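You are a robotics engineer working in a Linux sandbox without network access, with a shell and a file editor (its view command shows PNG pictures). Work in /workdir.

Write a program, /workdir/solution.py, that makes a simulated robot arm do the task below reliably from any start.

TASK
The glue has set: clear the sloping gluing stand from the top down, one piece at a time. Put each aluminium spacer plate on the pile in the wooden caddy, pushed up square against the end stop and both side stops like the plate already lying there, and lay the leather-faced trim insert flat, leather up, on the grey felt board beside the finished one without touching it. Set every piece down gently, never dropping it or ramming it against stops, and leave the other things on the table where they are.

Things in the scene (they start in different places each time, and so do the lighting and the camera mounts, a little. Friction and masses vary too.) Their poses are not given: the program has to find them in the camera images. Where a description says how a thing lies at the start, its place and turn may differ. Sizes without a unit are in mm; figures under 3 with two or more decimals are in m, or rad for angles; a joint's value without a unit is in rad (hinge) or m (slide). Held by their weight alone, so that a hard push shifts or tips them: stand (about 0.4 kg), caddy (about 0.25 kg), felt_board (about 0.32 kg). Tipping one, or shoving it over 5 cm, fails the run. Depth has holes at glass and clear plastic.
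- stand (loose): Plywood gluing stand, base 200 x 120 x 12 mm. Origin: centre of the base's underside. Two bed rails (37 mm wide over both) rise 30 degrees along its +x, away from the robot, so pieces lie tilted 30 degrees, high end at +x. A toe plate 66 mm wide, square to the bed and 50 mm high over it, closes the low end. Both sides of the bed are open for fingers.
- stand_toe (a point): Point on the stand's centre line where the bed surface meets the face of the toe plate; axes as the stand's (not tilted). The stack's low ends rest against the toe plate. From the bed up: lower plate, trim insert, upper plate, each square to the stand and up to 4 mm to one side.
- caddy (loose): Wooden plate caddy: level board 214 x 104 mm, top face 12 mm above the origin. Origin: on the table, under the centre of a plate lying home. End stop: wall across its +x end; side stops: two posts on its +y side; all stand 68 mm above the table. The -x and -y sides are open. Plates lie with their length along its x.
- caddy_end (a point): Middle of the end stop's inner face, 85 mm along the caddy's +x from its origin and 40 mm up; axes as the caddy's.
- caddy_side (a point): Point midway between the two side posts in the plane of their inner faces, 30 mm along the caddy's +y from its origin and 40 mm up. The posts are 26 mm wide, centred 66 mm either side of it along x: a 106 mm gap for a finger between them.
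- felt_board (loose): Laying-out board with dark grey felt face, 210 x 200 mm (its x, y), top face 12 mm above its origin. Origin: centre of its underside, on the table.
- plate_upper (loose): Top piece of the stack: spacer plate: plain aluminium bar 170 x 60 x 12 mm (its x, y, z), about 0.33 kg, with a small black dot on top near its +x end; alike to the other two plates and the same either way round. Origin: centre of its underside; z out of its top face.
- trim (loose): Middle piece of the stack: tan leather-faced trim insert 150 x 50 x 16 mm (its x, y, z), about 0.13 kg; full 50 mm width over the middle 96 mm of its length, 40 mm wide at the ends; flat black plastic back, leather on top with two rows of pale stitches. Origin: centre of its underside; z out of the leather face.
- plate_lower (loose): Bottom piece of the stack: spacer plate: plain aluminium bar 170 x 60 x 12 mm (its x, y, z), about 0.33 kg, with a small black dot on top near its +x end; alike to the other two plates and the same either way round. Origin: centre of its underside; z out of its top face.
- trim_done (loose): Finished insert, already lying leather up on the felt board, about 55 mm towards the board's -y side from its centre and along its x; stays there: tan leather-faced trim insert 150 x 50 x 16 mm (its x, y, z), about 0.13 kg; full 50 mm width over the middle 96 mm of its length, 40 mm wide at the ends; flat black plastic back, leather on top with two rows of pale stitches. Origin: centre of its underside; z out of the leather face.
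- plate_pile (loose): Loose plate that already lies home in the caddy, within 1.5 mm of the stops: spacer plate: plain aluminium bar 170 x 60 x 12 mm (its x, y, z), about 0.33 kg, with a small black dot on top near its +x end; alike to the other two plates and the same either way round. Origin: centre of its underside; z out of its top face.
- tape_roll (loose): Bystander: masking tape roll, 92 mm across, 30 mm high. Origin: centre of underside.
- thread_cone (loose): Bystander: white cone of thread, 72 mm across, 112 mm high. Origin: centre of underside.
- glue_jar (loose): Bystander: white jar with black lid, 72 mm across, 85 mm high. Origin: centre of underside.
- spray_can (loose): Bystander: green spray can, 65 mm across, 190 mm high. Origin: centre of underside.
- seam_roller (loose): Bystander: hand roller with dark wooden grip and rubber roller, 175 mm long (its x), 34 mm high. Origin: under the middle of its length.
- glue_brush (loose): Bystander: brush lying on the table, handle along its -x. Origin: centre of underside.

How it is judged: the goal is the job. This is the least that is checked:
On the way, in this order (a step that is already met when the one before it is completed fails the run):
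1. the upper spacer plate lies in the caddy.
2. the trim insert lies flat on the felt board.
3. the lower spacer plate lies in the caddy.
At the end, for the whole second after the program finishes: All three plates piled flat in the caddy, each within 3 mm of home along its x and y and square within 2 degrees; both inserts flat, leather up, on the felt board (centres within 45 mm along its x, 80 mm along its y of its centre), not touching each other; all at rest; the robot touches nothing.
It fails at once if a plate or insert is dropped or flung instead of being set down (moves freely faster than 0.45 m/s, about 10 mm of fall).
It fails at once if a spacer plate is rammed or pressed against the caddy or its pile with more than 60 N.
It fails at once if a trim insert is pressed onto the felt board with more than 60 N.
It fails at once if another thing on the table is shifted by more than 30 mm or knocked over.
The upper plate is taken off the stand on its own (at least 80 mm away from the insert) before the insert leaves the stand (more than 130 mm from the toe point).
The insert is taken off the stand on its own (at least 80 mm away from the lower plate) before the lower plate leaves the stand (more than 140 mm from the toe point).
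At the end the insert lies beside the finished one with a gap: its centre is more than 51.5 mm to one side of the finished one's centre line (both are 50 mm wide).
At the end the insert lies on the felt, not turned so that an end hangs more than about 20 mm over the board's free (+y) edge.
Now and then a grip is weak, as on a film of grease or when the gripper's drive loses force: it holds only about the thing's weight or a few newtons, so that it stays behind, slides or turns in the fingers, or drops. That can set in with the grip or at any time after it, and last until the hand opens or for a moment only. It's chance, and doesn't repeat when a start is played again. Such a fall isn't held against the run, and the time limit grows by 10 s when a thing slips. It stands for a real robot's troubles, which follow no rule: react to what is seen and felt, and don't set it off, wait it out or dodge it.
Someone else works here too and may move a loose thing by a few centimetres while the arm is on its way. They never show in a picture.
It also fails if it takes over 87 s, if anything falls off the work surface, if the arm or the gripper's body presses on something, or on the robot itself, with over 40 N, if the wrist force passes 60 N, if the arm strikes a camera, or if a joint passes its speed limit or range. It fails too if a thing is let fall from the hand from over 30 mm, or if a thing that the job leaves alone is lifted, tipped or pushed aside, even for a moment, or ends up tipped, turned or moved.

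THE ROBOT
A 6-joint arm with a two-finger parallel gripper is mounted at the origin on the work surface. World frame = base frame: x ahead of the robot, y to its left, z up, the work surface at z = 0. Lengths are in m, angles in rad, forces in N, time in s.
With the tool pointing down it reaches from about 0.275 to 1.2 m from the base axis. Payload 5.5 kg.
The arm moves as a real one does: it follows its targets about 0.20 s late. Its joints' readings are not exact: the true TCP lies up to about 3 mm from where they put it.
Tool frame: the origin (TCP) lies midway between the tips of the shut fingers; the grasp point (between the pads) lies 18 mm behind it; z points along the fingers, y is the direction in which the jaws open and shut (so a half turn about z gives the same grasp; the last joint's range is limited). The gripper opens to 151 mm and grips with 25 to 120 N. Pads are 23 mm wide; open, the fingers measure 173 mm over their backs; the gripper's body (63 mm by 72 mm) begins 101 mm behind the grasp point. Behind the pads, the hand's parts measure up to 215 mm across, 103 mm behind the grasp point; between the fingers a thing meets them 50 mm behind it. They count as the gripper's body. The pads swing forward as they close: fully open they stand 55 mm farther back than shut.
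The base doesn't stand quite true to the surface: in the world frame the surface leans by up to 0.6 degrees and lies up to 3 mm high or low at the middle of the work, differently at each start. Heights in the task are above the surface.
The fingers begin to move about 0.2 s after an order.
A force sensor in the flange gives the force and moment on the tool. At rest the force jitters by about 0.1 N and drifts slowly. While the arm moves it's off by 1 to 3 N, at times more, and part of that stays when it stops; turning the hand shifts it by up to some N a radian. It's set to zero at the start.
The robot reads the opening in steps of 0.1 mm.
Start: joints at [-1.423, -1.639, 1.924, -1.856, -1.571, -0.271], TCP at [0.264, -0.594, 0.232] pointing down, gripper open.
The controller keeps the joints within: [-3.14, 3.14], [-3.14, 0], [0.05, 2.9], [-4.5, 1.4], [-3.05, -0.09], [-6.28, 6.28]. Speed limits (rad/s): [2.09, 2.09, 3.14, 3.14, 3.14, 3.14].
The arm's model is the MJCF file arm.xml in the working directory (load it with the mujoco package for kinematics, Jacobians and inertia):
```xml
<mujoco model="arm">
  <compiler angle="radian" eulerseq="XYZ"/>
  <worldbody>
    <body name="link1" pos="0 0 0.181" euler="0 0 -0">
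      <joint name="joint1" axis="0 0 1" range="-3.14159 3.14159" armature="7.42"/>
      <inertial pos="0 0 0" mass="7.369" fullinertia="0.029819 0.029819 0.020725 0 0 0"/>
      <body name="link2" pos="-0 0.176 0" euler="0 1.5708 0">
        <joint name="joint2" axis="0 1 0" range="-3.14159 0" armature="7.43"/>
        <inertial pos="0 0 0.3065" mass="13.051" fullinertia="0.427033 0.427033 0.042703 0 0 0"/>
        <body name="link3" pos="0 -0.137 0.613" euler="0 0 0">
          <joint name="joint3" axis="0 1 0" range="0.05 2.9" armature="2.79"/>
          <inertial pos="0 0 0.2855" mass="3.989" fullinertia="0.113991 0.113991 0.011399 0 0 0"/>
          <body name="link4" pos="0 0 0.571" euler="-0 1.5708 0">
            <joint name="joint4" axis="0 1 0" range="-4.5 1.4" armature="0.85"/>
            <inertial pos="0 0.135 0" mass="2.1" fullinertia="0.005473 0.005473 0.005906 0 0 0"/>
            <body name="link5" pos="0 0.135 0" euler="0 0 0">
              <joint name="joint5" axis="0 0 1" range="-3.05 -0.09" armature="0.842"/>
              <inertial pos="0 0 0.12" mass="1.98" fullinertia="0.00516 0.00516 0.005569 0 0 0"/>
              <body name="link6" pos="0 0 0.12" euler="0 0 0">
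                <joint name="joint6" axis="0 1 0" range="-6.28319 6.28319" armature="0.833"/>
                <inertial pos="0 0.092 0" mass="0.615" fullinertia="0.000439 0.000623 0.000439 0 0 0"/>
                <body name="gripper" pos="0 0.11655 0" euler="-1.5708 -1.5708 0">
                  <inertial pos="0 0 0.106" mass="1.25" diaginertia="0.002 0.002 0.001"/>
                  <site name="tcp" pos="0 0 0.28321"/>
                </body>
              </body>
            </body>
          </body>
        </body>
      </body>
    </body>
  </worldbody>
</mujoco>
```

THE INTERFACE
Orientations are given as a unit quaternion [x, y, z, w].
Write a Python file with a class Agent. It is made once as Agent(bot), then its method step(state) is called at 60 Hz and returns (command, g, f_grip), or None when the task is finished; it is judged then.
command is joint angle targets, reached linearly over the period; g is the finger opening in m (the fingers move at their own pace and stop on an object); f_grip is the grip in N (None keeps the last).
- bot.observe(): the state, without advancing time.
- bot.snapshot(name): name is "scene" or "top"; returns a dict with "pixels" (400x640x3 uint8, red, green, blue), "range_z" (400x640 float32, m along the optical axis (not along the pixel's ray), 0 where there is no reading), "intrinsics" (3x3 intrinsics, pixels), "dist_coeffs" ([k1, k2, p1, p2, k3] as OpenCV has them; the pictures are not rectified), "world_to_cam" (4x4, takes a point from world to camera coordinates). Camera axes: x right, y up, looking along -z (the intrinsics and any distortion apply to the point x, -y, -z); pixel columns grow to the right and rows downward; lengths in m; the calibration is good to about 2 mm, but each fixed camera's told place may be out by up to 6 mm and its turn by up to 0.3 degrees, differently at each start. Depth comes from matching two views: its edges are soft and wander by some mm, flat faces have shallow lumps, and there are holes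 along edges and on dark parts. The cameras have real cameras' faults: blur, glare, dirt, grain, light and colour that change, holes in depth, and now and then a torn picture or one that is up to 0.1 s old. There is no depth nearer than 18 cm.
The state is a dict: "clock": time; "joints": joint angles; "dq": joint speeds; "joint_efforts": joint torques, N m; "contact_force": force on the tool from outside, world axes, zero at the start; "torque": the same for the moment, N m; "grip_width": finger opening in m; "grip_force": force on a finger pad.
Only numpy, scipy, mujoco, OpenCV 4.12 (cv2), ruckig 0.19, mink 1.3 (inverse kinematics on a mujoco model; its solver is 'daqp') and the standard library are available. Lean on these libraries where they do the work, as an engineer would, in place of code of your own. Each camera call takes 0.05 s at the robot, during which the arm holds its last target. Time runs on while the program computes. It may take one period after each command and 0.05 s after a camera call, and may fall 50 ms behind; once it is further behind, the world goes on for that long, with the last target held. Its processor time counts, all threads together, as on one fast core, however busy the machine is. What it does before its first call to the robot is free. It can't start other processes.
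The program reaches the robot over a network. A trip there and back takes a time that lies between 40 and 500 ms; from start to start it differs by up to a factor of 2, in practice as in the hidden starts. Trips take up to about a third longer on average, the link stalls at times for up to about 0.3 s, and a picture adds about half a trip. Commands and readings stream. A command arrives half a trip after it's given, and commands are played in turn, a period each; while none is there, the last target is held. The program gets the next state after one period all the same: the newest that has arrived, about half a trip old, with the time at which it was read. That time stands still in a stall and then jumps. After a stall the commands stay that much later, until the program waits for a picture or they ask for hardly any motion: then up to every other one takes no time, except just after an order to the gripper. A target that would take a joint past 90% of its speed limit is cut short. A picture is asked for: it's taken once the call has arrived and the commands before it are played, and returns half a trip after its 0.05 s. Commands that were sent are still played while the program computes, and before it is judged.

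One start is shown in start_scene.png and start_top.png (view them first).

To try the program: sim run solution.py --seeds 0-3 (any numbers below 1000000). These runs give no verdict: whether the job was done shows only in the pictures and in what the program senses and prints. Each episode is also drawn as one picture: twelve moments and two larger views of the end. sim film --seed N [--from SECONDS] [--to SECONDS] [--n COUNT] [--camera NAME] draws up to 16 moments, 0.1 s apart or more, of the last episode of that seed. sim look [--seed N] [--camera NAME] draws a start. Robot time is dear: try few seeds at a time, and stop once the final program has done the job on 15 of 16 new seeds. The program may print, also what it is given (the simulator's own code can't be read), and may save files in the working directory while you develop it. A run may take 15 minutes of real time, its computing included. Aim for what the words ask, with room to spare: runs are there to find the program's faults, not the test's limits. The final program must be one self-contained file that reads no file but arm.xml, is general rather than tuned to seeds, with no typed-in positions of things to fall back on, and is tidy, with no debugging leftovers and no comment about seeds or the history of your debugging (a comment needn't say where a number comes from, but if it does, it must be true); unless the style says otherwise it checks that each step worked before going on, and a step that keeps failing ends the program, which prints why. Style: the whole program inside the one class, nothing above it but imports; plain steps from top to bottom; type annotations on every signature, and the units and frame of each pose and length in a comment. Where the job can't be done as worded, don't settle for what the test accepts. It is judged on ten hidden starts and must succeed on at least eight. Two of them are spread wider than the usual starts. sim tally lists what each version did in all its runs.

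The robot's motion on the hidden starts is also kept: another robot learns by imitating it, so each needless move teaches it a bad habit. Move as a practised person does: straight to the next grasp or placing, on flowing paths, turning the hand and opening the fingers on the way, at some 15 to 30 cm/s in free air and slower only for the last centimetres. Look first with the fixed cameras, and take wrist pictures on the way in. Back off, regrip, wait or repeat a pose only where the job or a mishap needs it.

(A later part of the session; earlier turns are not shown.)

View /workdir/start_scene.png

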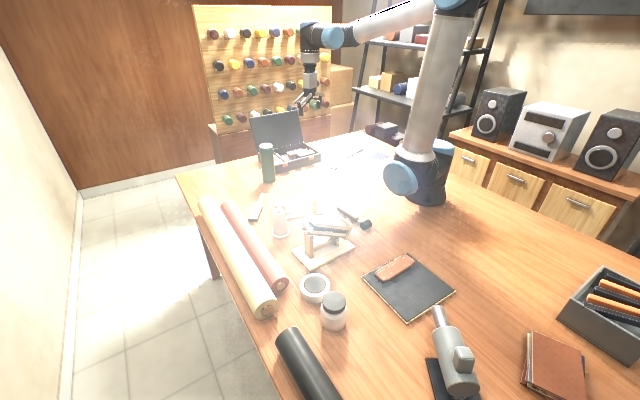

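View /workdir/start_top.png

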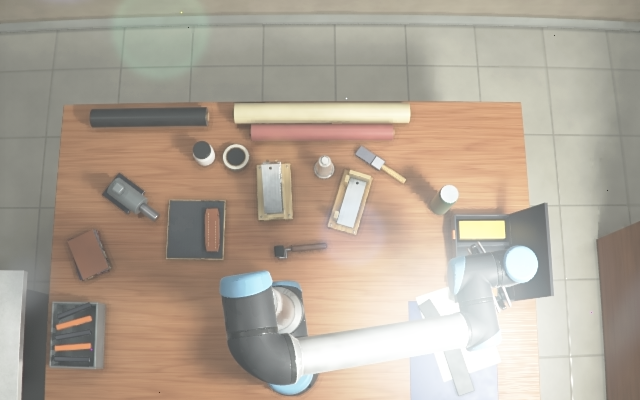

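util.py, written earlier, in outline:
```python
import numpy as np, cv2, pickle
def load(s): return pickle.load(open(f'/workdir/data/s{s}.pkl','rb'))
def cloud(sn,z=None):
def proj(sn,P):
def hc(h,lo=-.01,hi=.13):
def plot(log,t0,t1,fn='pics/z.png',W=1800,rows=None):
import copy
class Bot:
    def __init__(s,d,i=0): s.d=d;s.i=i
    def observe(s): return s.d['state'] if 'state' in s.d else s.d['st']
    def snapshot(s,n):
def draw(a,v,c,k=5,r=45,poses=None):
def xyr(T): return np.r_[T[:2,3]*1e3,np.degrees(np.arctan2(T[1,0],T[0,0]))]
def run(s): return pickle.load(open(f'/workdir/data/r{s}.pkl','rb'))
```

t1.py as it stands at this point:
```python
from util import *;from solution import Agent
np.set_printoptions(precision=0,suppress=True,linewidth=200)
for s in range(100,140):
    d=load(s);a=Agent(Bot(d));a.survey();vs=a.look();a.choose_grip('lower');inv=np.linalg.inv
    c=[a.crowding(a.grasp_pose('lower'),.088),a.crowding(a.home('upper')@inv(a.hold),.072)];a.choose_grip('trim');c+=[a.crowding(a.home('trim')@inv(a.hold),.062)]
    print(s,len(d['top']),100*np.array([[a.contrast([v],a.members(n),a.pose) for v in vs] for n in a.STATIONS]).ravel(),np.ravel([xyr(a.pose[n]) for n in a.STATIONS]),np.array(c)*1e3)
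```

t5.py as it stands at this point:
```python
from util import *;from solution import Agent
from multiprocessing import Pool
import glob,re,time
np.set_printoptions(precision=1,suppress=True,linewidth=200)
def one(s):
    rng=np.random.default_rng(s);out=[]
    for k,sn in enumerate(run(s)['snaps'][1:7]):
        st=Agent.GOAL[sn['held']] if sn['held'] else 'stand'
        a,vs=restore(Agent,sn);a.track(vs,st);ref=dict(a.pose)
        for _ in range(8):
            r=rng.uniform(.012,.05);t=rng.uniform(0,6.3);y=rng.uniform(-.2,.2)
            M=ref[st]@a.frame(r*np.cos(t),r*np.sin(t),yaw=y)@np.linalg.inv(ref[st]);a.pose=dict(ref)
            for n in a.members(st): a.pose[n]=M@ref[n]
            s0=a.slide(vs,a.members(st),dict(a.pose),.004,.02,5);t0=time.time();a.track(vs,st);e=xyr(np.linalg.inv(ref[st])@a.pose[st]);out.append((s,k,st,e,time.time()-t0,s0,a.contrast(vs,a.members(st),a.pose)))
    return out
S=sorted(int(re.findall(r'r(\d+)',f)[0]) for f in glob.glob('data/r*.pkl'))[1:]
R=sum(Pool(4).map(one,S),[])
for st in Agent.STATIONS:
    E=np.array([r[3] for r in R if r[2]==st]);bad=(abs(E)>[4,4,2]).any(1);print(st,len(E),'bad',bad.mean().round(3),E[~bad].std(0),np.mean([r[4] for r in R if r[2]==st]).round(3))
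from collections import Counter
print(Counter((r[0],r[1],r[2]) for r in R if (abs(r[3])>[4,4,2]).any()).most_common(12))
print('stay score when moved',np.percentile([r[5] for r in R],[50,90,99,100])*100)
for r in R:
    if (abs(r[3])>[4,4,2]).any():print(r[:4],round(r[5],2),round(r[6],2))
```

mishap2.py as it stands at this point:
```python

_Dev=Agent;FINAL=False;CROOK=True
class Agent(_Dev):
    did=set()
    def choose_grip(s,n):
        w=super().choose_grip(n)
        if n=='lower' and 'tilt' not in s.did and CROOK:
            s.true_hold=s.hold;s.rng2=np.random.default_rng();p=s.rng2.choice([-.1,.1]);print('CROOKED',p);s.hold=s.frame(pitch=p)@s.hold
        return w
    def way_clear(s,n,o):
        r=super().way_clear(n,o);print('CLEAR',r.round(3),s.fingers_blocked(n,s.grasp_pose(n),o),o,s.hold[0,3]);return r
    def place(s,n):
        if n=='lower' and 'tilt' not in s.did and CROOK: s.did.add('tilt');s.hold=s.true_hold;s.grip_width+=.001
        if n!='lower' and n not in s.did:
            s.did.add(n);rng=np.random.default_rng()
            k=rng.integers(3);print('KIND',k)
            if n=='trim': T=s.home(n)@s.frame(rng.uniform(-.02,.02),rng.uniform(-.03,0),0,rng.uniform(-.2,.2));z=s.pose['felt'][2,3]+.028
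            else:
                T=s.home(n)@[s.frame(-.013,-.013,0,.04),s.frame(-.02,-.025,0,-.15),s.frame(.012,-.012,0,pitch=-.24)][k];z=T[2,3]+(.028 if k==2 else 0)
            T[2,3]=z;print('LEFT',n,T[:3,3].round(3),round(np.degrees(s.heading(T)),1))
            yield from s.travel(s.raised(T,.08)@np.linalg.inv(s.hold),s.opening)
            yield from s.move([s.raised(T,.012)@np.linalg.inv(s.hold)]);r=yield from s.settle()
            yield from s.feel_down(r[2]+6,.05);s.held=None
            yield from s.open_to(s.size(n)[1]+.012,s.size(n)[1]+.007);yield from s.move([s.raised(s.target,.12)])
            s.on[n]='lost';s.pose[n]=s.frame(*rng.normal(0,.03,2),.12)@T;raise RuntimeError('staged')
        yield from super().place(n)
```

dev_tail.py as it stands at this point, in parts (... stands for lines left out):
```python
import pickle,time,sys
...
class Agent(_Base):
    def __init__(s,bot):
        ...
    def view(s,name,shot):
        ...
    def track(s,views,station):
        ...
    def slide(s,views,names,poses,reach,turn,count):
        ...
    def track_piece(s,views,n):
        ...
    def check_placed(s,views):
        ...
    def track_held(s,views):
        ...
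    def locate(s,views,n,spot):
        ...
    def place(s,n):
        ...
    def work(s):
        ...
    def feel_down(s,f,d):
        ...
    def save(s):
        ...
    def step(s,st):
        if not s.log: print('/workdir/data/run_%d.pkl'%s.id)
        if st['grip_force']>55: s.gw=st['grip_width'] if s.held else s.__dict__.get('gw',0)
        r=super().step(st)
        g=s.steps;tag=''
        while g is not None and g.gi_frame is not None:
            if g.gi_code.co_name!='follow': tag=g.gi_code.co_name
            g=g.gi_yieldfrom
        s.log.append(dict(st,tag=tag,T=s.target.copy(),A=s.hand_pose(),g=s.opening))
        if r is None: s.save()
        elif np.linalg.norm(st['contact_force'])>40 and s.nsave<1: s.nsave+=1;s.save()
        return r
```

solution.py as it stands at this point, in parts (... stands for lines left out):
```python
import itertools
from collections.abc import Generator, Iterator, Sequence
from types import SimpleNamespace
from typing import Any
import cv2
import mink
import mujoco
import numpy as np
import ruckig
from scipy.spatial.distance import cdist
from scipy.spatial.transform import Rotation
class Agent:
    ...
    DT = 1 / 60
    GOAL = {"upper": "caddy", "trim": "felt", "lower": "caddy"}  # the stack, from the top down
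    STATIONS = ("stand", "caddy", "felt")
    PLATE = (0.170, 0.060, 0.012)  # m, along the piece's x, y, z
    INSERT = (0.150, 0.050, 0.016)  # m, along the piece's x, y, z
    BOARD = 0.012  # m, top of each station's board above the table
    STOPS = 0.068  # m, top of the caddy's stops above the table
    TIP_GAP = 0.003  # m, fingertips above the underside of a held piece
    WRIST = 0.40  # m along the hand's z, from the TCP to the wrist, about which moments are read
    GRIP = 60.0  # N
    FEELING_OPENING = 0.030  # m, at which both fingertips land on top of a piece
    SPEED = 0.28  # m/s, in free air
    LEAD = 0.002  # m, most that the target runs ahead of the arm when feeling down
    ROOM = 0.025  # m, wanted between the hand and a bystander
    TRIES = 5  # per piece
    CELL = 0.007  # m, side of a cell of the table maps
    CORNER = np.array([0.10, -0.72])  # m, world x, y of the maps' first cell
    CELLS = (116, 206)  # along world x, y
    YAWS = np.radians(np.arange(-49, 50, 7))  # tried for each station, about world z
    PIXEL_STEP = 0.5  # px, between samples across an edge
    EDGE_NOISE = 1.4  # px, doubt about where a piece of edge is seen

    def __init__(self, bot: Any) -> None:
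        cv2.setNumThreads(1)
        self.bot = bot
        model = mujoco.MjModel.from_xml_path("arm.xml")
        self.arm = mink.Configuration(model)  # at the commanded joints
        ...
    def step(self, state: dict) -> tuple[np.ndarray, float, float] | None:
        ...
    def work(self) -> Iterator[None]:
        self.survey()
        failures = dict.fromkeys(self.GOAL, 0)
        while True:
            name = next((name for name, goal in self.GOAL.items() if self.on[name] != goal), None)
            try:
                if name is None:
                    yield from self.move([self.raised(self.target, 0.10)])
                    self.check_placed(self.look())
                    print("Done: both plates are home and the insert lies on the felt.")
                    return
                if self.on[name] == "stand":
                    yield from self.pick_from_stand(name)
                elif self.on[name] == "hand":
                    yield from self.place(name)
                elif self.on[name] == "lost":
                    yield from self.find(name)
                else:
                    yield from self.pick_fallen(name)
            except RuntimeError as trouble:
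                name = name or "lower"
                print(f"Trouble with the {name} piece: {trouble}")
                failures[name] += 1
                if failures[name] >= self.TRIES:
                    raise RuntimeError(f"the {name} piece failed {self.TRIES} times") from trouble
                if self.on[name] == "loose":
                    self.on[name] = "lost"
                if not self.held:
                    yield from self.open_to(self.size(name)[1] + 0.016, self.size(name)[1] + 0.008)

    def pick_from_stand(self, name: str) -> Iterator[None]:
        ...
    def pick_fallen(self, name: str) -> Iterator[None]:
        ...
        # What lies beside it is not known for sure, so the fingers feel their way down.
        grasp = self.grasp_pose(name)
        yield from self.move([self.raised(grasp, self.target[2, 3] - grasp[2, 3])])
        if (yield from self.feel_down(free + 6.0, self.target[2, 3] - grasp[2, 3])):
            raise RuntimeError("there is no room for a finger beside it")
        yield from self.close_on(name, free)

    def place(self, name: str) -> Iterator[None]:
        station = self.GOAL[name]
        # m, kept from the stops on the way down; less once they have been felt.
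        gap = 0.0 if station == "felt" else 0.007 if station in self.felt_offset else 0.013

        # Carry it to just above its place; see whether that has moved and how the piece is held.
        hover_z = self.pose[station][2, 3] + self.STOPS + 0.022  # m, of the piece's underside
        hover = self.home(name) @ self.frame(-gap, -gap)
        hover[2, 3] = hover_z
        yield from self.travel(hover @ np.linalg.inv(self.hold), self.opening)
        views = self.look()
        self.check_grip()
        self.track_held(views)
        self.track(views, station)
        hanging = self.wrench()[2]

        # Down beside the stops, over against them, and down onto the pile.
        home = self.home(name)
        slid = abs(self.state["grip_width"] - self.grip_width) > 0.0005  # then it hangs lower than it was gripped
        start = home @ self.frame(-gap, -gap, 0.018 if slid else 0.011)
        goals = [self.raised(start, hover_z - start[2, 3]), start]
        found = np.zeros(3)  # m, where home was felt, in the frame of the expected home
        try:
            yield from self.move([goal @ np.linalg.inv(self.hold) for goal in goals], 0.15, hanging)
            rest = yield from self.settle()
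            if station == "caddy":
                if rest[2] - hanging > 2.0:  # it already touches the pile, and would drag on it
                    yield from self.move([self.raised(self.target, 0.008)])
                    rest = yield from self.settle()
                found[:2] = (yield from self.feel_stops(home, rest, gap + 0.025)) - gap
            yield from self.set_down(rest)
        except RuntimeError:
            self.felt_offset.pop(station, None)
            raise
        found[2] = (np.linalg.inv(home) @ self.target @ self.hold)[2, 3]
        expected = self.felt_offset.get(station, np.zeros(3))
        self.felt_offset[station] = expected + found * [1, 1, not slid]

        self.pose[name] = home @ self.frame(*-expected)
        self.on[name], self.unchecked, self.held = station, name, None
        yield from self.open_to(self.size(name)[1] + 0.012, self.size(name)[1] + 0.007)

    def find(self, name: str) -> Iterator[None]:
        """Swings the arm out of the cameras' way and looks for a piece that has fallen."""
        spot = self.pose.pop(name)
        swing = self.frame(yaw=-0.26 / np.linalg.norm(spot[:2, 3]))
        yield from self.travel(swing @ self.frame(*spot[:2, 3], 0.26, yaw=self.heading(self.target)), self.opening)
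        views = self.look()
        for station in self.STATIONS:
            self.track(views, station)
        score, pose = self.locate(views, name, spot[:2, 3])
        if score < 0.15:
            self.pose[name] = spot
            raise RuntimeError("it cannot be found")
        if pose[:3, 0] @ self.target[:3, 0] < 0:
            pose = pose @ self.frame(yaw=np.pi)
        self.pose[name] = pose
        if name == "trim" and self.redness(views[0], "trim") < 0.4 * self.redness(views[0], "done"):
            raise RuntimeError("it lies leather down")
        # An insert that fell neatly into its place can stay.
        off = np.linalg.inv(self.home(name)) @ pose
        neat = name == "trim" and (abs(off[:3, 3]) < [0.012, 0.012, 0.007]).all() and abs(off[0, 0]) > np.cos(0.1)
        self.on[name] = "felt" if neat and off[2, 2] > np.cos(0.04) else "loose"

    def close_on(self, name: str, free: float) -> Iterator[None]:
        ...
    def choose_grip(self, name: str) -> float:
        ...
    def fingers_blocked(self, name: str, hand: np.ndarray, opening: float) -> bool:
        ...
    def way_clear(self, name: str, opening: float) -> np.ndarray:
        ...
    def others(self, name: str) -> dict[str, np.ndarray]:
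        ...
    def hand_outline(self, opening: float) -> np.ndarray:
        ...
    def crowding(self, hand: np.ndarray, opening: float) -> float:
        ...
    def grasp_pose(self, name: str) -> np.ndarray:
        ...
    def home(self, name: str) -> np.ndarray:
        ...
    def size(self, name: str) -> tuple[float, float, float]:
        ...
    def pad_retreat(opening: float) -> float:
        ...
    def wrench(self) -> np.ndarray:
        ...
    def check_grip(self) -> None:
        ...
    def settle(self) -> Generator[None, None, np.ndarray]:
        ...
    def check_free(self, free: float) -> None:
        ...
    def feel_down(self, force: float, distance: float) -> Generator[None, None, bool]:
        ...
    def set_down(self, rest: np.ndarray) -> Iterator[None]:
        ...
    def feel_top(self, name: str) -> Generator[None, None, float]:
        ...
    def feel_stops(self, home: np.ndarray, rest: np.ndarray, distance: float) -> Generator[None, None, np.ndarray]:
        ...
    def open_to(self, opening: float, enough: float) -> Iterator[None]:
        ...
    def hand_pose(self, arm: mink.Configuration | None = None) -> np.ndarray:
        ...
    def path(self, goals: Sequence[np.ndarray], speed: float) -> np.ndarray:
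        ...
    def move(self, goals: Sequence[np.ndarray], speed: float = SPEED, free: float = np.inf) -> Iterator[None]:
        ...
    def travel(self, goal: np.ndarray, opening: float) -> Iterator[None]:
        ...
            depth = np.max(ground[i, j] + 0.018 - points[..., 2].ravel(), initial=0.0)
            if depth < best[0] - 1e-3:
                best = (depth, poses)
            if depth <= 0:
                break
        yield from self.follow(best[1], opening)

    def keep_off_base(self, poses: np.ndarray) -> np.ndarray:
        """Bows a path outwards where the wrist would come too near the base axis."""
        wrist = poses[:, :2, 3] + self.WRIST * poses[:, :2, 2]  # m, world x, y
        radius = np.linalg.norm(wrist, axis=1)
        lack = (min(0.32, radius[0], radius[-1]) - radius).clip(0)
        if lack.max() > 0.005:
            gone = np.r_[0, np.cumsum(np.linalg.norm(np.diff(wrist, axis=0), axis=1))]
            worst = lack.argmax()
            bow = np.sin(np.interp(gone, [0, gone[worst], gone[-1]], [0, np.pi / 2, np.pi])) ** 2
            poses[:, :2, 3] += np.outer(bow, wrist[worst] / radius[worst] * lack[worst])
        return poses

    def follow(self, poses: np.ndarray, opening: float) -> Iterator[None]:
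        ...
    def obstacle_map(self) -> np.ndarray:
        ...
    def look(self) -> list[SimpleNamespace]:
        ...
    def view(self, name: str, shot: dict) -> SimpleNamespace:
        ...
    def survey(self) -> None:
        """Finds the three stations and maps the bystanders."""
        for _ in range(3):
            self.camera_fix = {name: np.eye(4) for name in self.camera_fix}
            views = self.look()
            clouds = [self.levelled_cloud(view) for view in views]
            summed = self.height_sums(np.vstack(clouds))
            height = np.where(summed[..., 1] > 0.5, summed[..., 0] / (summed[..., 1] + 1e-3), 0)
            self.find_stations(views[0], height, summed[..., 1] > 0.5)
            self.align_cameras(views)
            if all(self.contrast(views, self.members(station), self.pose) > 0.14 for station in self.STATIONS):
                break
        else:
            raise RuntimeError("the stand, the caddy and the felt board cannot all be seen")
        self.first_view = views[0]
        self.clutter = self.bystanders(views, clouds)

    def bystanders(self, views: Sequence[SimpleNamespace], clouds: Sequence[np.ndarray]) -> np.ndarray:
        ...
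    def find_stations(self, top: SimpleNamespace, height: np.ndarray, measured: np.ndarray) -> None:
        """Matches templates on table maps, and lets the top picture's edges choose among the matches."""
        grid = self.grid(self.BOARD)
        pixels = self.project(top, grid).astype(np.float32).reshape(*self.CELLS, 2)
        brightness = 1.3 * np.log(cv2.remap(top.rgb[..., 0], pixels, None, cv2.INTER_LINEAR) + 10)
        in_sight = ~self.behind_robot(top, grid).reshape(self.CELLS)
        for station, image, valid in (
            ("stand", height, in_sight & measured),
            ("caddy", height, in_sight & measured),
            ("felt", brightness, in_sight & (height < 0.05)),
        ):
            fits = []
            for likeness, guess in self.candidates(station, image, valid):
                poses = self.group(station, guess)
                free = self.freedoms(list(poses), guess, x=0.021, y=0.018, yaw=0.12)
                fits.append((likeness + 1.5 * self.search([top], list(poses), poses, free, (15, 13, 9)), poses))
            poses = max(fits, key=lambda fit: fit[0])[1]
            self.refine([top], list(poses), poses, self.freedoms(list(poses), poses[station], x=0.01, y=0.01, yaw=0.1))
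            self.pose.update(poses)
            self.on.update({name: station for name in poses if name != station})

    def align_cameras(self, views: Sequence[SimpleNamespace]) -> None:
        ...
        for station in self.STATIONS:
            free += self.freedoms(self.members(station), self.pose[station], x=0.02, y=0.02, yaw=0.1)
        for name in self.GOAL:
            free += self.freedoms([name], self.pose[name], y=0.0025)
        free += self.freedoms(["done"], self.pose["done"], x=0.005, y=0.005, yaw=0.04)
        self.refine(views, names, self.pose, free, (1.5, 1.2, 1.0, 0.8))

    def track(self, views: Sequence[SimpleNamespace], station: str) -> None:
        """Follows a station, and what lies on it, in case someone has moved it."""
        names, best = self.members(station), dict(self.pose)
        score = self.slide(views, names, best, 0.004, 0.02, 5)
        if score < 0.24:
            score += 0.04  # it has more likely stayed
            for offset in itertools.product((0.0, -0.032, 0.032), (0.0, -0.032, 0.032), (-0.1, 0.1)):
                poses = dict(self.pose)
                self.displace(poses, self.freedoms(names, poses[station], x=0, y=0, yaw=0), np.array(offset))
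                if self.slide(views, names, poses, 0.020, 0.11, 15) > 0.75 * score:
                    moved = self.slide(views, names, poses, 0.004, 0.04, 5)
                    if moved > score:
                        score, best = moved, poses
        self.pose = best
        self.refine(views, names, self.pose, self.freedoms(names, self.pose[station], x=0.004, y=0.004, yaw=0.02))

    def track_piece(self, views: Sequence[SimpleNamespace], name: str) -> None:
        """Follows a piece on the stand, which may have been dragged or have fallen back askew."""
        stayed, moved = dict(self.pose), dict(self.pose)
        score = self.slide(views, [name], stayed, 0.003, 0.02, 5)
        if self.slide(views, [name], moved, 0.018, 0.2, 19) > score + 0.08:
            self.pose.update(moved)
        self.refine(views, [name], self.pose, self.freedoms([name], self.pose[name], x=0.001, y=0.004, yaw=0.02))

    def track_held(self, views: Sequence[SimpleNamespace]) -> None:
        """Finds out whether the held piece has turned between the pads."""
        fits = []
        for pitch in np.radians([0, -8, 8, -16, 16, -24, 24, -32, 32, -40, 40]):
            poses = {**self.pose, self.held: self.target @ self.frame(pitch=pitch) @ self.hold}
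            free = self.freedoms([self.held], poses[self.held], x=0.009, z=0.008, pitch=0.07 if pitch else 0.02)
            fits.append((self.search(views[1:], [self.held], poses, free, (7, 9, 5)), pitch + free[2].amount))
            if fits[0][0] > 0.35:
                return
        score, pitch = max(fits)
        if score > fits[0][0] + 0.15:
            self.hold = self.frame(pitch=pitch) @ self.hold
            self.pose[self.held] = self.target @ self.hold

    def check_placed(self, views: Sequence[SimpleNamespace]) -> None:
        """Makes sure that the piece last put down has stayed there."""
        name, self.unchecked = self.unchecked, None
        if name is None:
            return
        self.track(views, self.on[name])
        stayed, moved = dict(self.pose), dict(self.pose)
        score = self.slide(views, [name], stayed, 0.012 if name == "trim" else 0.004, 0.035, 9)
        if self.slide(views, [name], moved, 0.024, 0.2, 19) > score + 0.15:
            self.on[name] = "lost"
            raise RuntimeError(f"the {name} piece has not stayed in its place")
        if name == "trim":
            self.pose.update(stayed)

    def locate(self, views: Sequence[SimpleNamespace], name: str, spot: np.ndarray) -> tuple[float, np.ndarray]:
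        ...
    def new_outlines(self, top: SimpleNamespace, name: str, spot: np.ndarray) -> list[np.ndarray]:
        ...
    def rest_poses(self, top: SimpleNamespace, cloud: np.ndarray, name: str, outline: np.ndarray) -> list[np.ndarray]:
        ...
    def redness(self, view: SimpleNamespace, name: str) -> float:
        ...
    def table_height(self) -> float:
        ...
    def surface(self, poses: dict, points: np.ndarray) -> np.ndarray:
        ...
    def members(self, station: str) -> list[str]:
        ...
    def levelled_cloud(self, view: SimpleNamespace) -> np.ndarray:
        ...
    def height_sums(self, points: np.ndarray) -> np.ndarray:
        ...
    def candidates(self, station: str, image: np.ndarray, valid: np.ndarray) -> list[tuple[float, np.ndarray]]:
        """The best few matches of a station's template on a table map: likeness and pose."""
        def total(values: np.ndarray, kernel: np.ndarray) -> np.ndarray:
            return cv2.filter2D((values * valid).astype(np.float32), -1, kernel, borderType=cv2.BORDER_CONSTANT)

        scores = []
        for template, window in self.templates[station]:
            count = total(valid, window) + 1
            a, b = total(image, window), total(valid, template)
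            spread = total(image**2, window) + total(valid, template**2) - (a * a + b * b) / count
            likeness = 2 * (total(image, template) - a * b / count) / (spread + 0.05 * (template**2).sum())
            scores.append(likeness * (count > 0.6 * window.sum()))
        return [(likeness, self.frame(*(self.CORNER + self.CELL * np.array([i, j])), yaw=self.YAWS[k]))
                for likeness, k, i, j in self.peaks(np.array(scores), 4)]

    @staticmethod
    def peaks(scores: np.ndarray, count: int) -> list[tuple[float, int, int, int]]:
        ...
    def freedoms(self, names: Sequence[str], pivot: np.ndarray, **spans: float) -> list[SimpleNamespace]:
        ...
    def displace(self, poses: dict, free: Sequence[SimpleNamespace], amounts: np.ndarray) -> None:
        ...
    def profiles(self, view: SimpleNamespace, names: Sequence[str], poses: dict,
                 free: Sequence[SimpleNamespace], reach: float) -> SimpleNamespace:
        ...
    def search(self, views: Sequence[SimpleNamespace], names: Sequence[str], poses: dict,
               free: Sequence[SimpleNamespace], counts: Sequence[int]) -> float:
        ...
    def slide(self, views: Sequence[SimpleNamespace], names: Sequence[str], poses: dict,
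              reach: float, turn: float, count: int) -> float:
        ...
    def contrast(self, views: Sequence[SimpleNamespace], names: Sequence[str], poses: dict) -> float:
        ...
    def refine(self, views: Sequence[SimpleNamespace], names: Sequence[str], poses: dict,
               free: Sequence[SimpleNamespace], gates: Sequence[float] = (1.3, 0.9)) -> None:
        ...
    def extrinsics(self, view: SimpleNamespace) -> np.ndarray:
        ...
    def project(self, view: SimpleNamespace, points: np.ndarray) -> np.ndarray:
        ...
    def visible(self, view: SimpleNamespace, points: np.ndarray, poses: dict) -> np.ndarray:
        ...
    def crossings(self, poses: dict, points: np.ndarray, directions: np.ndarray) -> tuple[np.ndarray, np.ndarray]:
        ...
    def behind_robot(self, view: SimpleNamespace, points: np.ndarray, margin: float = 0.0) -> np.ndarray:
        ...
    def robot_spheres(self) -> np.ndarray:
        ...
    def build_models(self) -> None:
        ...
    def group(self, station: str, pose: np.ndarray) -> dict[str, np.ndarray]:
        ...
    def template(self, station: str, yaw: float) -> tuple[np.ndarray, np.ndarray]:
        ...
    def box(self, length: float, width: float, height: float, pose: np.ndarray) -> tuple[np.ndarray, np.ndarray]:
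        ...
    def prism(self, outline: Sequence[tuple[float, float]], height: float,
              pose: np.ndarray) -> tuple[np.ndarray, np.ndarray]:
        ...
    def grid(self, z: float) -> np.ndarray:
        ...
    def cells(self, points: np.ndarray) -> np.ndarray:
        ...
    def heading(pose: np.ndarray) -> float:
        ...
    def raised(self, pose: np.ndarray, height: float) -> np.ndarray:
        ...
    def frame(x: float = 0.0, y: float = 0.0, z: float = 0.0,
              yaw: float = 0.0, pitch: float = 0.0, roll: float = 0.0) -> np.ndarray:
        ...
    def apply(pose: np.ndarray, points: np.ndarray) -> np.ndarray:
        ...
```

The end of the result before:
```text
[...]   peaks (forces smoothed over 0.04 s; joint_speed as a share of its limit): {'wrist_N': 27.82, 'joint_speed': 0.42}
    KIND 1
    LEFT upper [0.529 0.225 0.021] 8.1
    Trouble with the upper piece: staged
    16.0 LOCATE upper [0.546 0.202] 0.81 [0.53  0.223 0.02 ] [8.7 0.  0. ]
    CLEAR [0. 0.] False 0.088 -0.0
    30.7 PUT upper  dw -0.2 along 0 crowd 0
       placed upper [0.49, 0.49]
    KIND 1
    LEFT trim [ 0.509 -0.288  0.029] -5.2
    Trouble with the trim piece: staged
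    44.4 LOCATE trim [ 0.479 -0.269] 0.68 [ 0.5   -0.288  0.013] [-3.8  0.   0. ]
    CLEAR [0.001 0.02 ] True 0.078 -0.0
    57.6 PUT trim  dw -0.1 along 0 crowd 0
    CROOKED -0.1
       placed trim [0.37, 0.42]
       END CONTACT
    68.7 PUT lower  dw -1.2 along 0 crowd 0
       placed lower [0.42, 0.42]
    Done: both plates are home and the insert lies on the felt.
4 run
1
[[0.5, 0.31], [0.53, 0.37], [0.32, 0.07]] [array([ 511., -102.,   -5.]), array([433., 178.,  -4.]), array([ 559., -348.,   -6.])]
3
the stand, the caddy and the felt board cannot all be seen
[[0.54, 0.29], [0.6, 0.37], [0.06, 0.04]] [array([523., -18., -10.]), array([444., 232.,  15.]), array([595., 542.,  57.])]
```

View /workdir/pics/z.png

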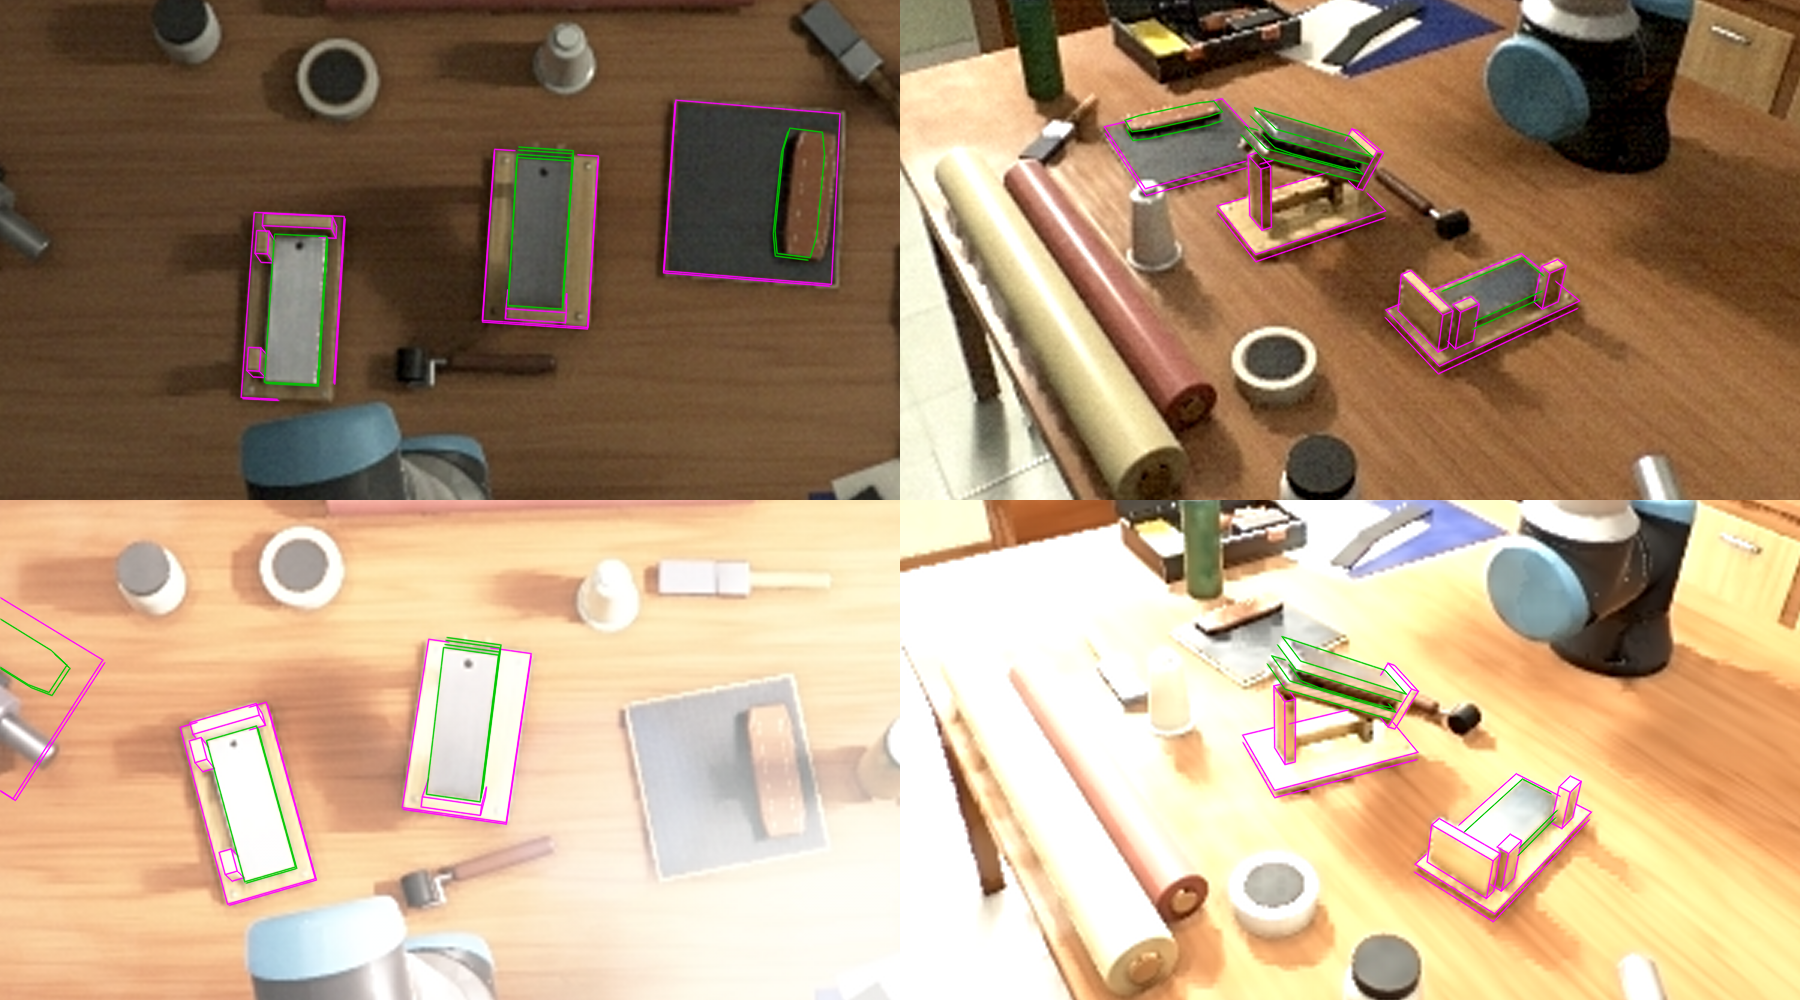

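```bash
cd /workdir; sim film --seed 26 --from 68.5 --to 75 --n 8; python - <<'E'
from util import *;from solution import Agent
np.set_printoptions(precision=0,suppress=True,linewidth=200)
for s in (20,23,24,25,27,28,29,16,17,18,19,11,12,5,14):
    for sn in run(s)['snaps']:
        if sn['held']=='lower' or (sn['held'] and s in(11,12)):
            a,vs=restore(Agent,sn);o=[]
            for p in np.radians(np.arange(-12,13,3)):
                P={**a.pose,a.held:a.target@a.frame(pitch=p)@a.hold}
                o.append(a.search(vs[1:],[a.held],P,a.freedoms([a.held],P[a.held],x=.009,z=.01),(9,15)))
            print(s,a.held,np.array(o)*100)
E
```

```bash
cd /workdir; ls -t pics | head -3
```

```text
picture: /workdir/pics/part_1_26.png
20 lower [19. 29. 39. 21. 18. 13. 12.  7. 11.]
23 lower [26. 35. 47. 30. 23. 14.  6.  8.  6.]
24 lower [16. 16. 17. 17. 22. 27. 38. 33. 30.]
25 lower [17. 17. 19. 24. 25. 33. 45. 38. 25.]
27 lower [22. 22. 34. 24. 22. 20. 18. 14.  6.]
28 lower [15. 21. 36. 27. 18. 16. 11.  9.  8.]
29 lower [22. 32. 37. 25. 21. 19. 11.  7.  9.]
16 lower [24. 24. 29. 31. 42. 29. 19. 17. 12.]
17 lower [13. 15. 23. 17. 27. 16. 14. 11.  8.]
18 lower [ 8. 11. 14. 23. 22. 26. 14. 12. 12.]
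19 lower [10. 10. 16. 19. 32. 19. 17. 17. 14.]
11 upper [ 4.  7. 13. 23. 20. 21. 12. 11.  7.]
11 trim [23. 27. 24. 17. 18. 17. 23. 21.  4.]
11 lower [11.  8. 15. 19. 20. 18. 13. 12. 14.]
12 upper [11.  9. 11. 10. 11.  7.  6.  3.  1.]
12 trim [21. 27. 27. 34. 43. 38. 30. 27. 24.]
12 lower [ 7. 11. 15. 17. 15. 10. 11.  8.  8.]
5 lower [12. 14. 21. 19. 24. 22. 15. 11.  6.]
14 lower [10.  9. 12. 18. 22. 22. 19. 12. 11.]
```

```text
part_1_26.png
z.png
film_90_29.png
```

View /workdir/pics/part_1_26.png

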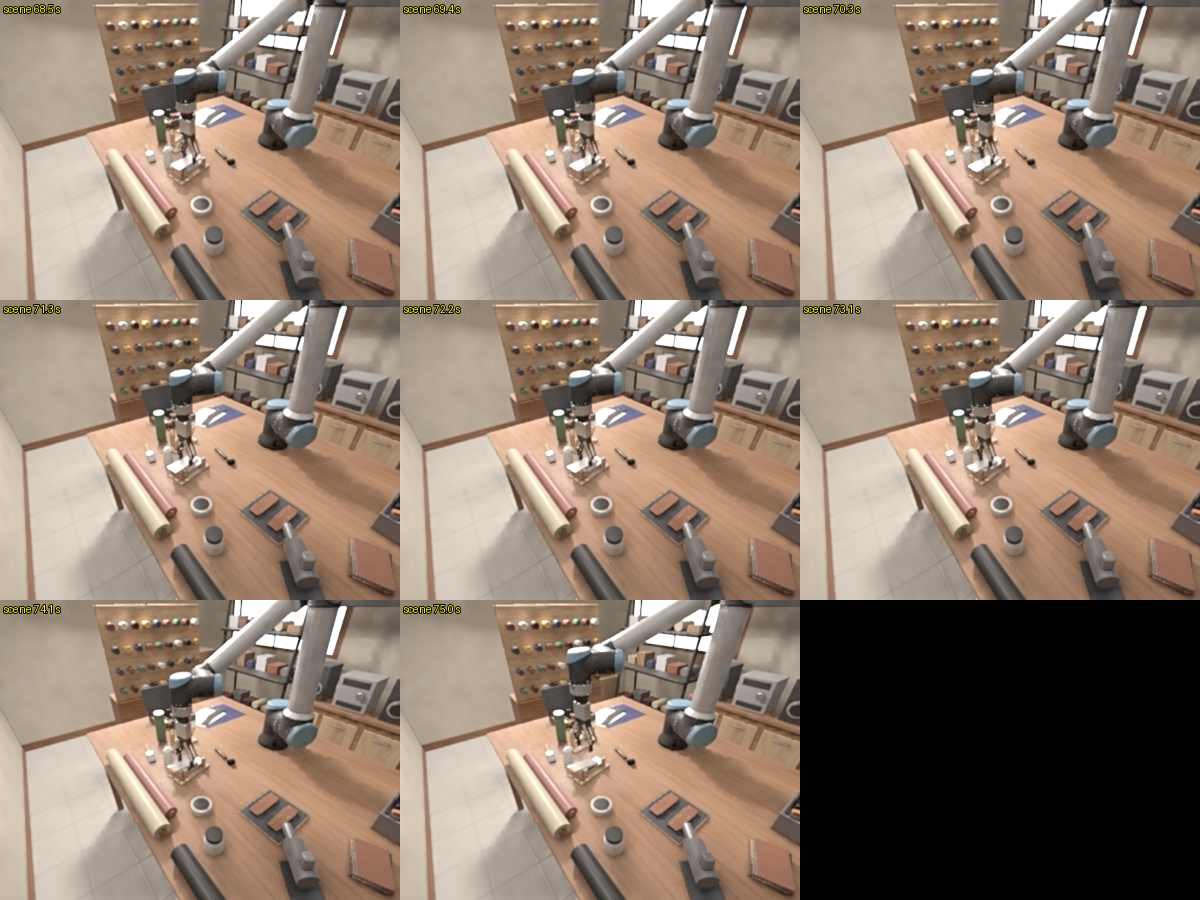

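```bash
cd /workdir; python - <<'E'
s=open('solution.py').read()
def rep(a,b):
    global s
    assert s.count(a)==1,(s.count(a),a);s=s.replace(a,b)
def between(a,b,new):
    global s
    i=s.index(a);j=s.index(b,i);s=s[:i]+new+s[j:]
between("    def place(","    def find(",'''    def place(self, name: str, retry: bool) -> Iterator[None]:
        station = self.GOAL[name]
        if retry:
            self.felt_offset.pop(station, None)
        # m, kept from the stops on the way down; less once they have been felt.
        gap = 0.0 if station == "felt" else 0.007 if station in self.felt_offset else 0.013

        # Carry it to just above its place; see whether that has moved and how the piece is held.
        yield from self.travel(self.above_home(name, gap), self.opening)
        views = self.look()
        self.check_grip()
        self.track_held(views)
        if self.track(views, station) < self.VISIBLE:  # the arm hides it from one camera, glare from the other
            yield from self.step_aside(self.pose[station])
            self.track(self.look(), station)
            yield from self.travel(self.above_home(name, gap), self.opening)
            yield from self.settle()
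        hanging = self.wrench()[2]

        # Come down beside the stops. A piece that has slid in the fingers hangs lower, and maybe askew.
        home = self.home(name)
        slid = abs(self.state["grip_width"] - self.grip_width) > 0.0005
        start = home @ self.frame(-gap, -gap, 0.018 if slid else 0.011) @ np.linalg.inv(self.hold)
        yield from self.move([self.above_home(name, gap), start], 0.15, hanging)
        rest = yield from self.settle()

        # Push a plate over against the stops, clear of the pile; a doubtful one is first pressed level on it.
        found = np.zeros(3)  # m, where home was felt, in the frame of the expected home
        if station == "caddy":
            if slid or retry or rest[2] - hanging > 2.0:
                slid = True
                yield from self.set_down(rest)
                yield from self.move([self.raised(self.target, 0.007)])
                rest = yield from self.settle()
            found[:2] = (yield from self.feel_stops(home, rest, gap + (0.035 if retry else 0.016))) - gap
        yield from self.set_down(rest)
        if not slid:
            found[2] = (np.linalg.inv(home) @ self.target @ self.hold)[2, 3]

        expected = self.felt_offset.get(station, np.zeros(3))
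        self.felt_offset[station] = expected + found
        self.pose[name] = home @ self.frame(*-expected)
        self.on[name], self.unchecked, self.held = station, name, None
        yield from self.open_to(self.size(name)[1] + 0.012, self.size(name)[1] + 0.007)

''')
rep('''                    yield from self.place(name)
''','''                    yield from self.place(name, retry)
''')
rep('''        failures = dict.fromkeys(self.GOAL, 0)
''','''        failures, retry = dict.fromkeys(self.GOAL, 0), False
''')
rep('''                    yield from self.pick_fallen(name)
''','''                    yield from self.pick_fallen(name)
                retry = False
''')
rep('''                if self.on[name] == "loose":
                    self.on[name] = "lost"
''','''                retry = self.held is not None
                if self.on[name] == "loose":
                    self.on[name] = "lost"
''')
rep('''        swing = self.frame(yaw=-0.26 / np.linalg.norm(spot[:2, 3]))
        yield from self.travel(swing @ self.frame(*spot[:2, 3], 0.26, yaw=self.heading(self.target)), self.opening)
''','''        yield from self.step_aside(spot)
''')
rep('''        """Swings the arm out of the cameras' way and looks for a piece that has fallen."""''','''        """Looks for a piece that has fallen."""''')
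rep("    def keep_off_base(",'''    def step_aside(self, spot: np.ndarray) -> Iterator[None]:
        """Swings the arm up and to the right of a pose, where it hides it from neither camera."""
        swing = self.frame(yaw=-0.26 / np.linalg.norm(spot[:2, 3]))
        yield from self.travel(swing @ self.frame(*spot[:2, 3], 0.26, yaw=self.heading(self.target)), self.opening)

    def keep_off_base(''')
rep("    def size(",'''    def above_home(self, name: str, gap: float) -> np.ndarray:
        """Hand pose with the piece higher than the stops, and `gap` (m) short of them."""
        pose = self.home(name) @ self.frame(-gap, -gap)
        pose[2, 3] = self.pose[self.GOAL[name]][2, 3] + self.STOPS + 0.022
        return pose @ np.linalg.inv(self.hold)

    def size(''')
rep("    EDGE_NOISE =","    VISIBLE = 0.14  # least mean edge contrast of a thing that is truly seen\n    EDGE_NOISE =")
rep("self.pose) > 0.14 for","self.pose) > self.VISIBLE for")
rep("if score < 0.15:","if score < self.VISIBLE:")
between("    def track(","    def track_piece(",'''    def track(self, views: Sequence[SimpleNamespace], station: str) -> float:
        """Follows a station, and what lies on it, in case someone has moved it; returns its edge contrast."""
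        names, best = self.members(station), dict(self.pose)
        score = self.slide(views, names, best, 0.004, 0.02, 5)
        if score < 0.24:
            to_beat = max(score + 0.04, self.VISIBLE + 0.03)  # it has more likely stayed
            for offset in itertools.product((0.0, -0.032, 0.032), (0.0, -0.032, 0.032), (-0.1, 0.1)):
                poses = dict(self.pose)
                self.displace(poses, self.freedoms(names, poses[station], x=0, y=0, yaw=0), np.array(offset))
                if self.slide(views, names, poses, 0.020, 0.11, 15) > 0.7 * to_beat:
                    moved = self.slide(views, names, poses, 0.004, 0.04, 5)
                    if moved > to_beat:
                        score, to_beat, best = moved, moved, poses
        if score > self.VISIBLE:
            self.pose = best
            self.refine(views, names, best, self.freedoms(names, best[station], x=0.004, y=0.004, yaw=0.02))
        return score

''')
between("        fits = []\n        for pitch in","    def check_placed(",'''        fits = []
        for pitch in np.radians([0, -6, 6, -13, 13, -20, 20, -27, 27, -34, 34]):
            poses = {**self.pose, self.held: self.target @ self.frame(pitch=pitch) @ self.hold}
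            free = self.freedoms([self.held], poses[self.held], x=0.009, z=0.010, pitch=0.06 if pitch else 0.03)
            fits.append((self.search(views[1:], [self.held], poses, free, (9, 13, 5)), pitch + free[2].amount))
            if fits[0][0] > 0.38:
                return
        score, pitch = max(fits)
        if score > max(fits[0][0] + (0.07 if abs(pitch) < 0.18 else 0.13), 0.28):
            self.hold = self.frame(pitch=pitch) @ self.hold
            self.pose[self.held] = self.target @ self.hold

''')
rep("brightness = 1.3 * np.log(cv2.remap(top.rgb[..., 0], pixels, None, cv2.INTER_LINEAR) + 10)","brightness = np.log(cv2.remap(top.rgb[..., 0], pixels, None, cv2.INTER_LINEAR) + 10)")
rep('''            spread = total(image**2, window) + total(valid, template**2) - (a * a + b * b) / count
            likeness = 2 * (total(image, template) - a * b / count) / (spread + 0.05 * (template**2).sum())
            scores.append(likeness * (count > 0.6 * window.sum()))
''','''            seen = (total(image**2, window) - a * a / count).clip(0)
            wanted = (total(valid, template**2) - b * b / count).clip(0) + 0.05 * (template**2).sum()
            # Heights must match in size too; the felt's darkness depends on the light.
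            scale = np.sqrt((seen + 0.002 * count) * wanted) if station == "felt" else (seen + wanted) / 2
            scores.append((total(image, template) - a * b / count) / scale * (count > 0.6 * window.sum()))
''')
rep("self.peaks(np.array(scores), 4)]\n\n    @static","self.peaks(np.array(scores), 5)]\n\n    @static")
rep('''            poses = max(fits, key=lambda fit: fit[0])[1]
''','''            poses = max(fits, key=lambda fit: fit[0])[1]
            if station == "felt":  # the finished insert lies only roughly where it is said to
                self.slide([top], ["felt"], poses, 0.012, 0.08, 13)
                poses["done"] = self.group("felt", poses["felt"])["done"]
                self.slide([top], ["done"], poses, 0.010, 0.08, 11)
''')
open('solution.py','w').write(s)
for f in('dev_tail.py','mishap.py','mishap2.py'):
    s=open(f).read().replace("def place(s,n):","def place(s,n,r0):").replace("super().place(n)","super().place(n,r0)");
    if f=='dev_tail.py': s=s.replace("        elif np.linalg.norm","        elif st['clock']>84 and s.nsave<2: s.nsave=2;s.save()\n        elif np.linalg.norm")
    open(f,'w').write(s)
E
cat > t1.py <<'E'
from util import *;from solution import Agent
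from multiprocessing import Pool
import time
np.set_printoptions(precision=0,suppress=True,linewidth=200)
def one(s):
    d=load(s);a=Agent(Bot(d));t=time.time()
    try:a.survey()
    except Exception as e:return f'{s} {e}'
    t=time.time()-t;vs=a.look();a.choose_grip('lower');inv=np.linalg.inv
    c=[a.crowding(a.grasp_pose('lower'),.088),a.crowding(a.home('upper')@inv(a.hold),.072)];a.choose_grip('trim');c+=[a.crowding(a.home('trim')@inv(a.hold),.062)]
    return ' '.join(map(str,(s,round(t,1),100*np.array([[a.contrast([v],a.members(n),a.pose) for v in vs] for n in a.STATIONS]).ravel(),xyr(inv(a.pose['felt'])@a.pose['done']),np.array(c)*1e3)))
print('\n'.join(Pool(4).map(one,[*range(16),*range(100,140)])))
E
export OPENBLAS_NUM_THREADS=1; python t1.py; sed -i 's/\[1:\]$/[1:19]/' t5.py; python t5.py | head -5
```

```text
0 1.0 [38. 32. 59. 36. 49. 35.] [ -2. -47.   1.] [0. 0. 0.]
1 1.0 [45. 35. 55. 34. 63. 39.] [  5. -55.  -4.] [0. 0. 0.]
2 1.0 [38. 28. 53. 37. 43. 24.] [ 11. -58.  -3.] [0. 0. 0.]
3 0.8 [39. 31. 59. 38. 57. 41.] [  2. -57.  -4.] [0. 0. 0.]
4 1.0 [47. 37. 49. 38. 31. 14.] [ -0. -43.  -1.] [0. 0. 0.]
5 0.9 [51. 32. 54. 27. 49. 33.] [  8. -60.   3.] [ 0.  0. 13.]
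6 0.9 [34. 38. 65. 33. 48. 26.] [ -8. -51.  -1.] [0. 0. 7.]
7 0.9 [44. 32. 61. 39. 61. 27.] [  1. -56.   1.] [0. 0. 0.]
8 1.0 [45. 33. 63. 33. 57. 40.] [  4. -57.  -2.] [0. 0. 0.]
9 0.8 [36. 30. 46. 40. 55. 41.] [ -2. -58.  -4.] [0. 0. 0.]
10 0.9 [45. 36. 57. 38. 66. 31.] [ -4. -59.  -1.] [0. 0. 0.]
11 1.0 [40. 32. 43. 24. 57. 44.] [  2. -60.   3.] [0. 0. 0.]
12 1.0 [30. 24. 60. 22. 59. 31.] [  6. -55.  -2.] [0. 0. 0.]
13 0.8 [41. 34. 54. 39. 61. 34.] [ 12. -62.   4.] [0. 0. 0.]
14 0.9 [54. 23. 46. 23. 70. 31.] [ -8. -50.  -5.] [ 0. 13.  0.]
15 0.9 [40. 31. 61. 30. 65. 27.] [  4. -59.   5.] [0. 0. 0.]
100 0.9 [37. 33. 63. 37. 46. 20.] [  8. -54.  -1.] [0. 0. 0.]
101 0.9 [51. 35. 56. 37. 62. 38.] [  8. -53.   4.] [0. 0. 0.]
102 0.9 [40. 30. 61. 27. 68. 44.] [ -9. -50.   2.] [0. 0. 0.]
103 0.9 [46. 31. 52. 27. 51. 43.] [  6. -53.   2.] [0. 0. 0.]
104 0.9 [49. 37. 56. 34. 60. 36.] [ -6. -57.   3.] [0. 0. 0.]
105 0.9 [39. 32. 56. 37. 51. 38.] [ -6. -54.  -1.] [0. 0. 0.]
106 0.8 [48. 30. 60. 33. 59. 36.] [-12. -53.   4.] [0. 0. 0.]
107 1.0 [39. 33. 62. 34. 56. 33.] [ 11. -50.  -2.] [0. 0. 0.]
108 0.7 [40. 38. 59. 33. 65. 30.] [ 11. -50.  -3.] [0. 0. 0.]
109 0.8 [51. 37. 67. 27. 60. 37.] [ -5. -51.   3.] [0. 0. 0.]
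110 1.0 [46. 27. 61. 32. 65. 27.] [  4. -55.   2.] [0. 0. 0.]
111 0.9 [43. 28. 59. 36. 54. 35.] [ -5. -62.   0.] [0. 0. 0.]
112 1.0 [43. 34. 60. 30. 63. 43.] [  0. -56.   0.] [0. 0. 0.]
113 0.9 [47. 32. 63. 34. 59. 32.] [-10. -56.   0.] [0. 0. 0.]
114 1.0 [32. 26. 51. 24. 50. 29.] [  1. -64.   3.] [0. 0. 0.]
115 1.0 [34. 35. 52. 40. 62. 25.] [-11. -62.  -4.] [0. 0. 0.]
116 0.9 [51. 27. 49. 36. 66. 22.] [-11. -58.  -1.] [0. 0. 0.]
117 1.0 [50. 31. 53. 36. 35.  6.] [ -0. -52.  -6.] [0. 0. 0.]
118 1.0 [54. 30. 59. 37. 42. 24.] [ -6. -59.  -1.] [0. 0. 0.]
119 0.8 [40. 34. 62. 41. 46. 45.] [  6. -58.   3.] [0. 0. 0.]
120 1.0 [48. 37. 52. 31. 47. 34.] [  4. -58.  -1.] [0. 0. 0.]
121 0.9 [47. 34. 57. 34. 46.  9.] [  6. -53.  -5.] [0. 0. 0.]
122 1.0 [47. 37. 60. 33. 63. 48.] [  8. -59.  -4.] [0. 0. 0.]
123 0.9 [46. 36. 53. 31. 58. 20.] [-11. -57.   4.] [0. 0. 0.]
124 1.0 [43. 34. 62. 28. 69. 28.] [ -8. -58.   4.] [0. 0. 0.]
125 1.0 [44. 33. 60. 34. 62. 35.] [-11. -53.   3.] [0. 0. 0.]
126 1.0 [48. 34. 54. 34. 62. 31.] [  1. -56.   3.] [0. 0. 0.]
127 1.0 [54. 27. 57. 34. 69. 36.] [  5. -51.   0.] [0. 0. 0.]
128 1.0 [45. 23. 62. 26. 57. 38.] [-10. -55.  -1.] [0. 0. 0.]
129 0.9 [49. 32. 62. 38. 44. 34.] [  7. -66.  -1.] [0. 0. 0.]
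130 0.8 [49. 35. 55. 33. 64. 37.] [ -7. -61.   1.] [0. 0. 0.]
131 1.0 [52. 36. 56. 31. 58. 43.] [ -4. -52.   3.] [0. 0. 0.]
132 0.8 [45. 30. 62. 35. 60. 42.] [ -0. -60.  -3.] [0. 0. 0.]
133 0.9 [43. 35. 58. 37. 38. 15.] [  4. -46.   4.] [0. 0. 0.]
134 1.0 [30. 34. 48. 30. 53. 33.] [  5. -52.  -1.] [0. 0. 0.]
135 0.8 [43. 30. 57. 41. 55. 27.] [ -1. -52.   0.] [0. 0. 0.]
136 0.9 [39. 36. 63. 35. 53. 27.] [ -5. -53.   1.] [0. 0. 0.]
137 1.0 [54. 33. 54. 28. 71. 37.] [  6. -62.   4.] [0. 0. 0.]
138 1.0 [45. 31. 53. 36. 47. 32.] [ 12. -50.  -2.] [0. 0. 0.]
139 0.8 [34. 36. 58. 30. 39. 22.] [ 10. -55.   4.] [0. 0. 0.]
stand 456 bad 0.0 [0.1 0.1 0.2] 0.183
caddy 264 bad 0.049 [0.3 0.8 0.5] 0.144
felt 144 bad 0.0 [0.2 0.3 0.4] 0.115
[((3, 5, 'caddy'), 6), ((18, 5, 'caddy'), 3), ((11, 1, 'caddy'), 2), ((14, 1, 'caddy'), 1), ((19, 5, 'caddy'), 1)]
stay score when moved [ 4.9 11.  17.7 20.2]
```

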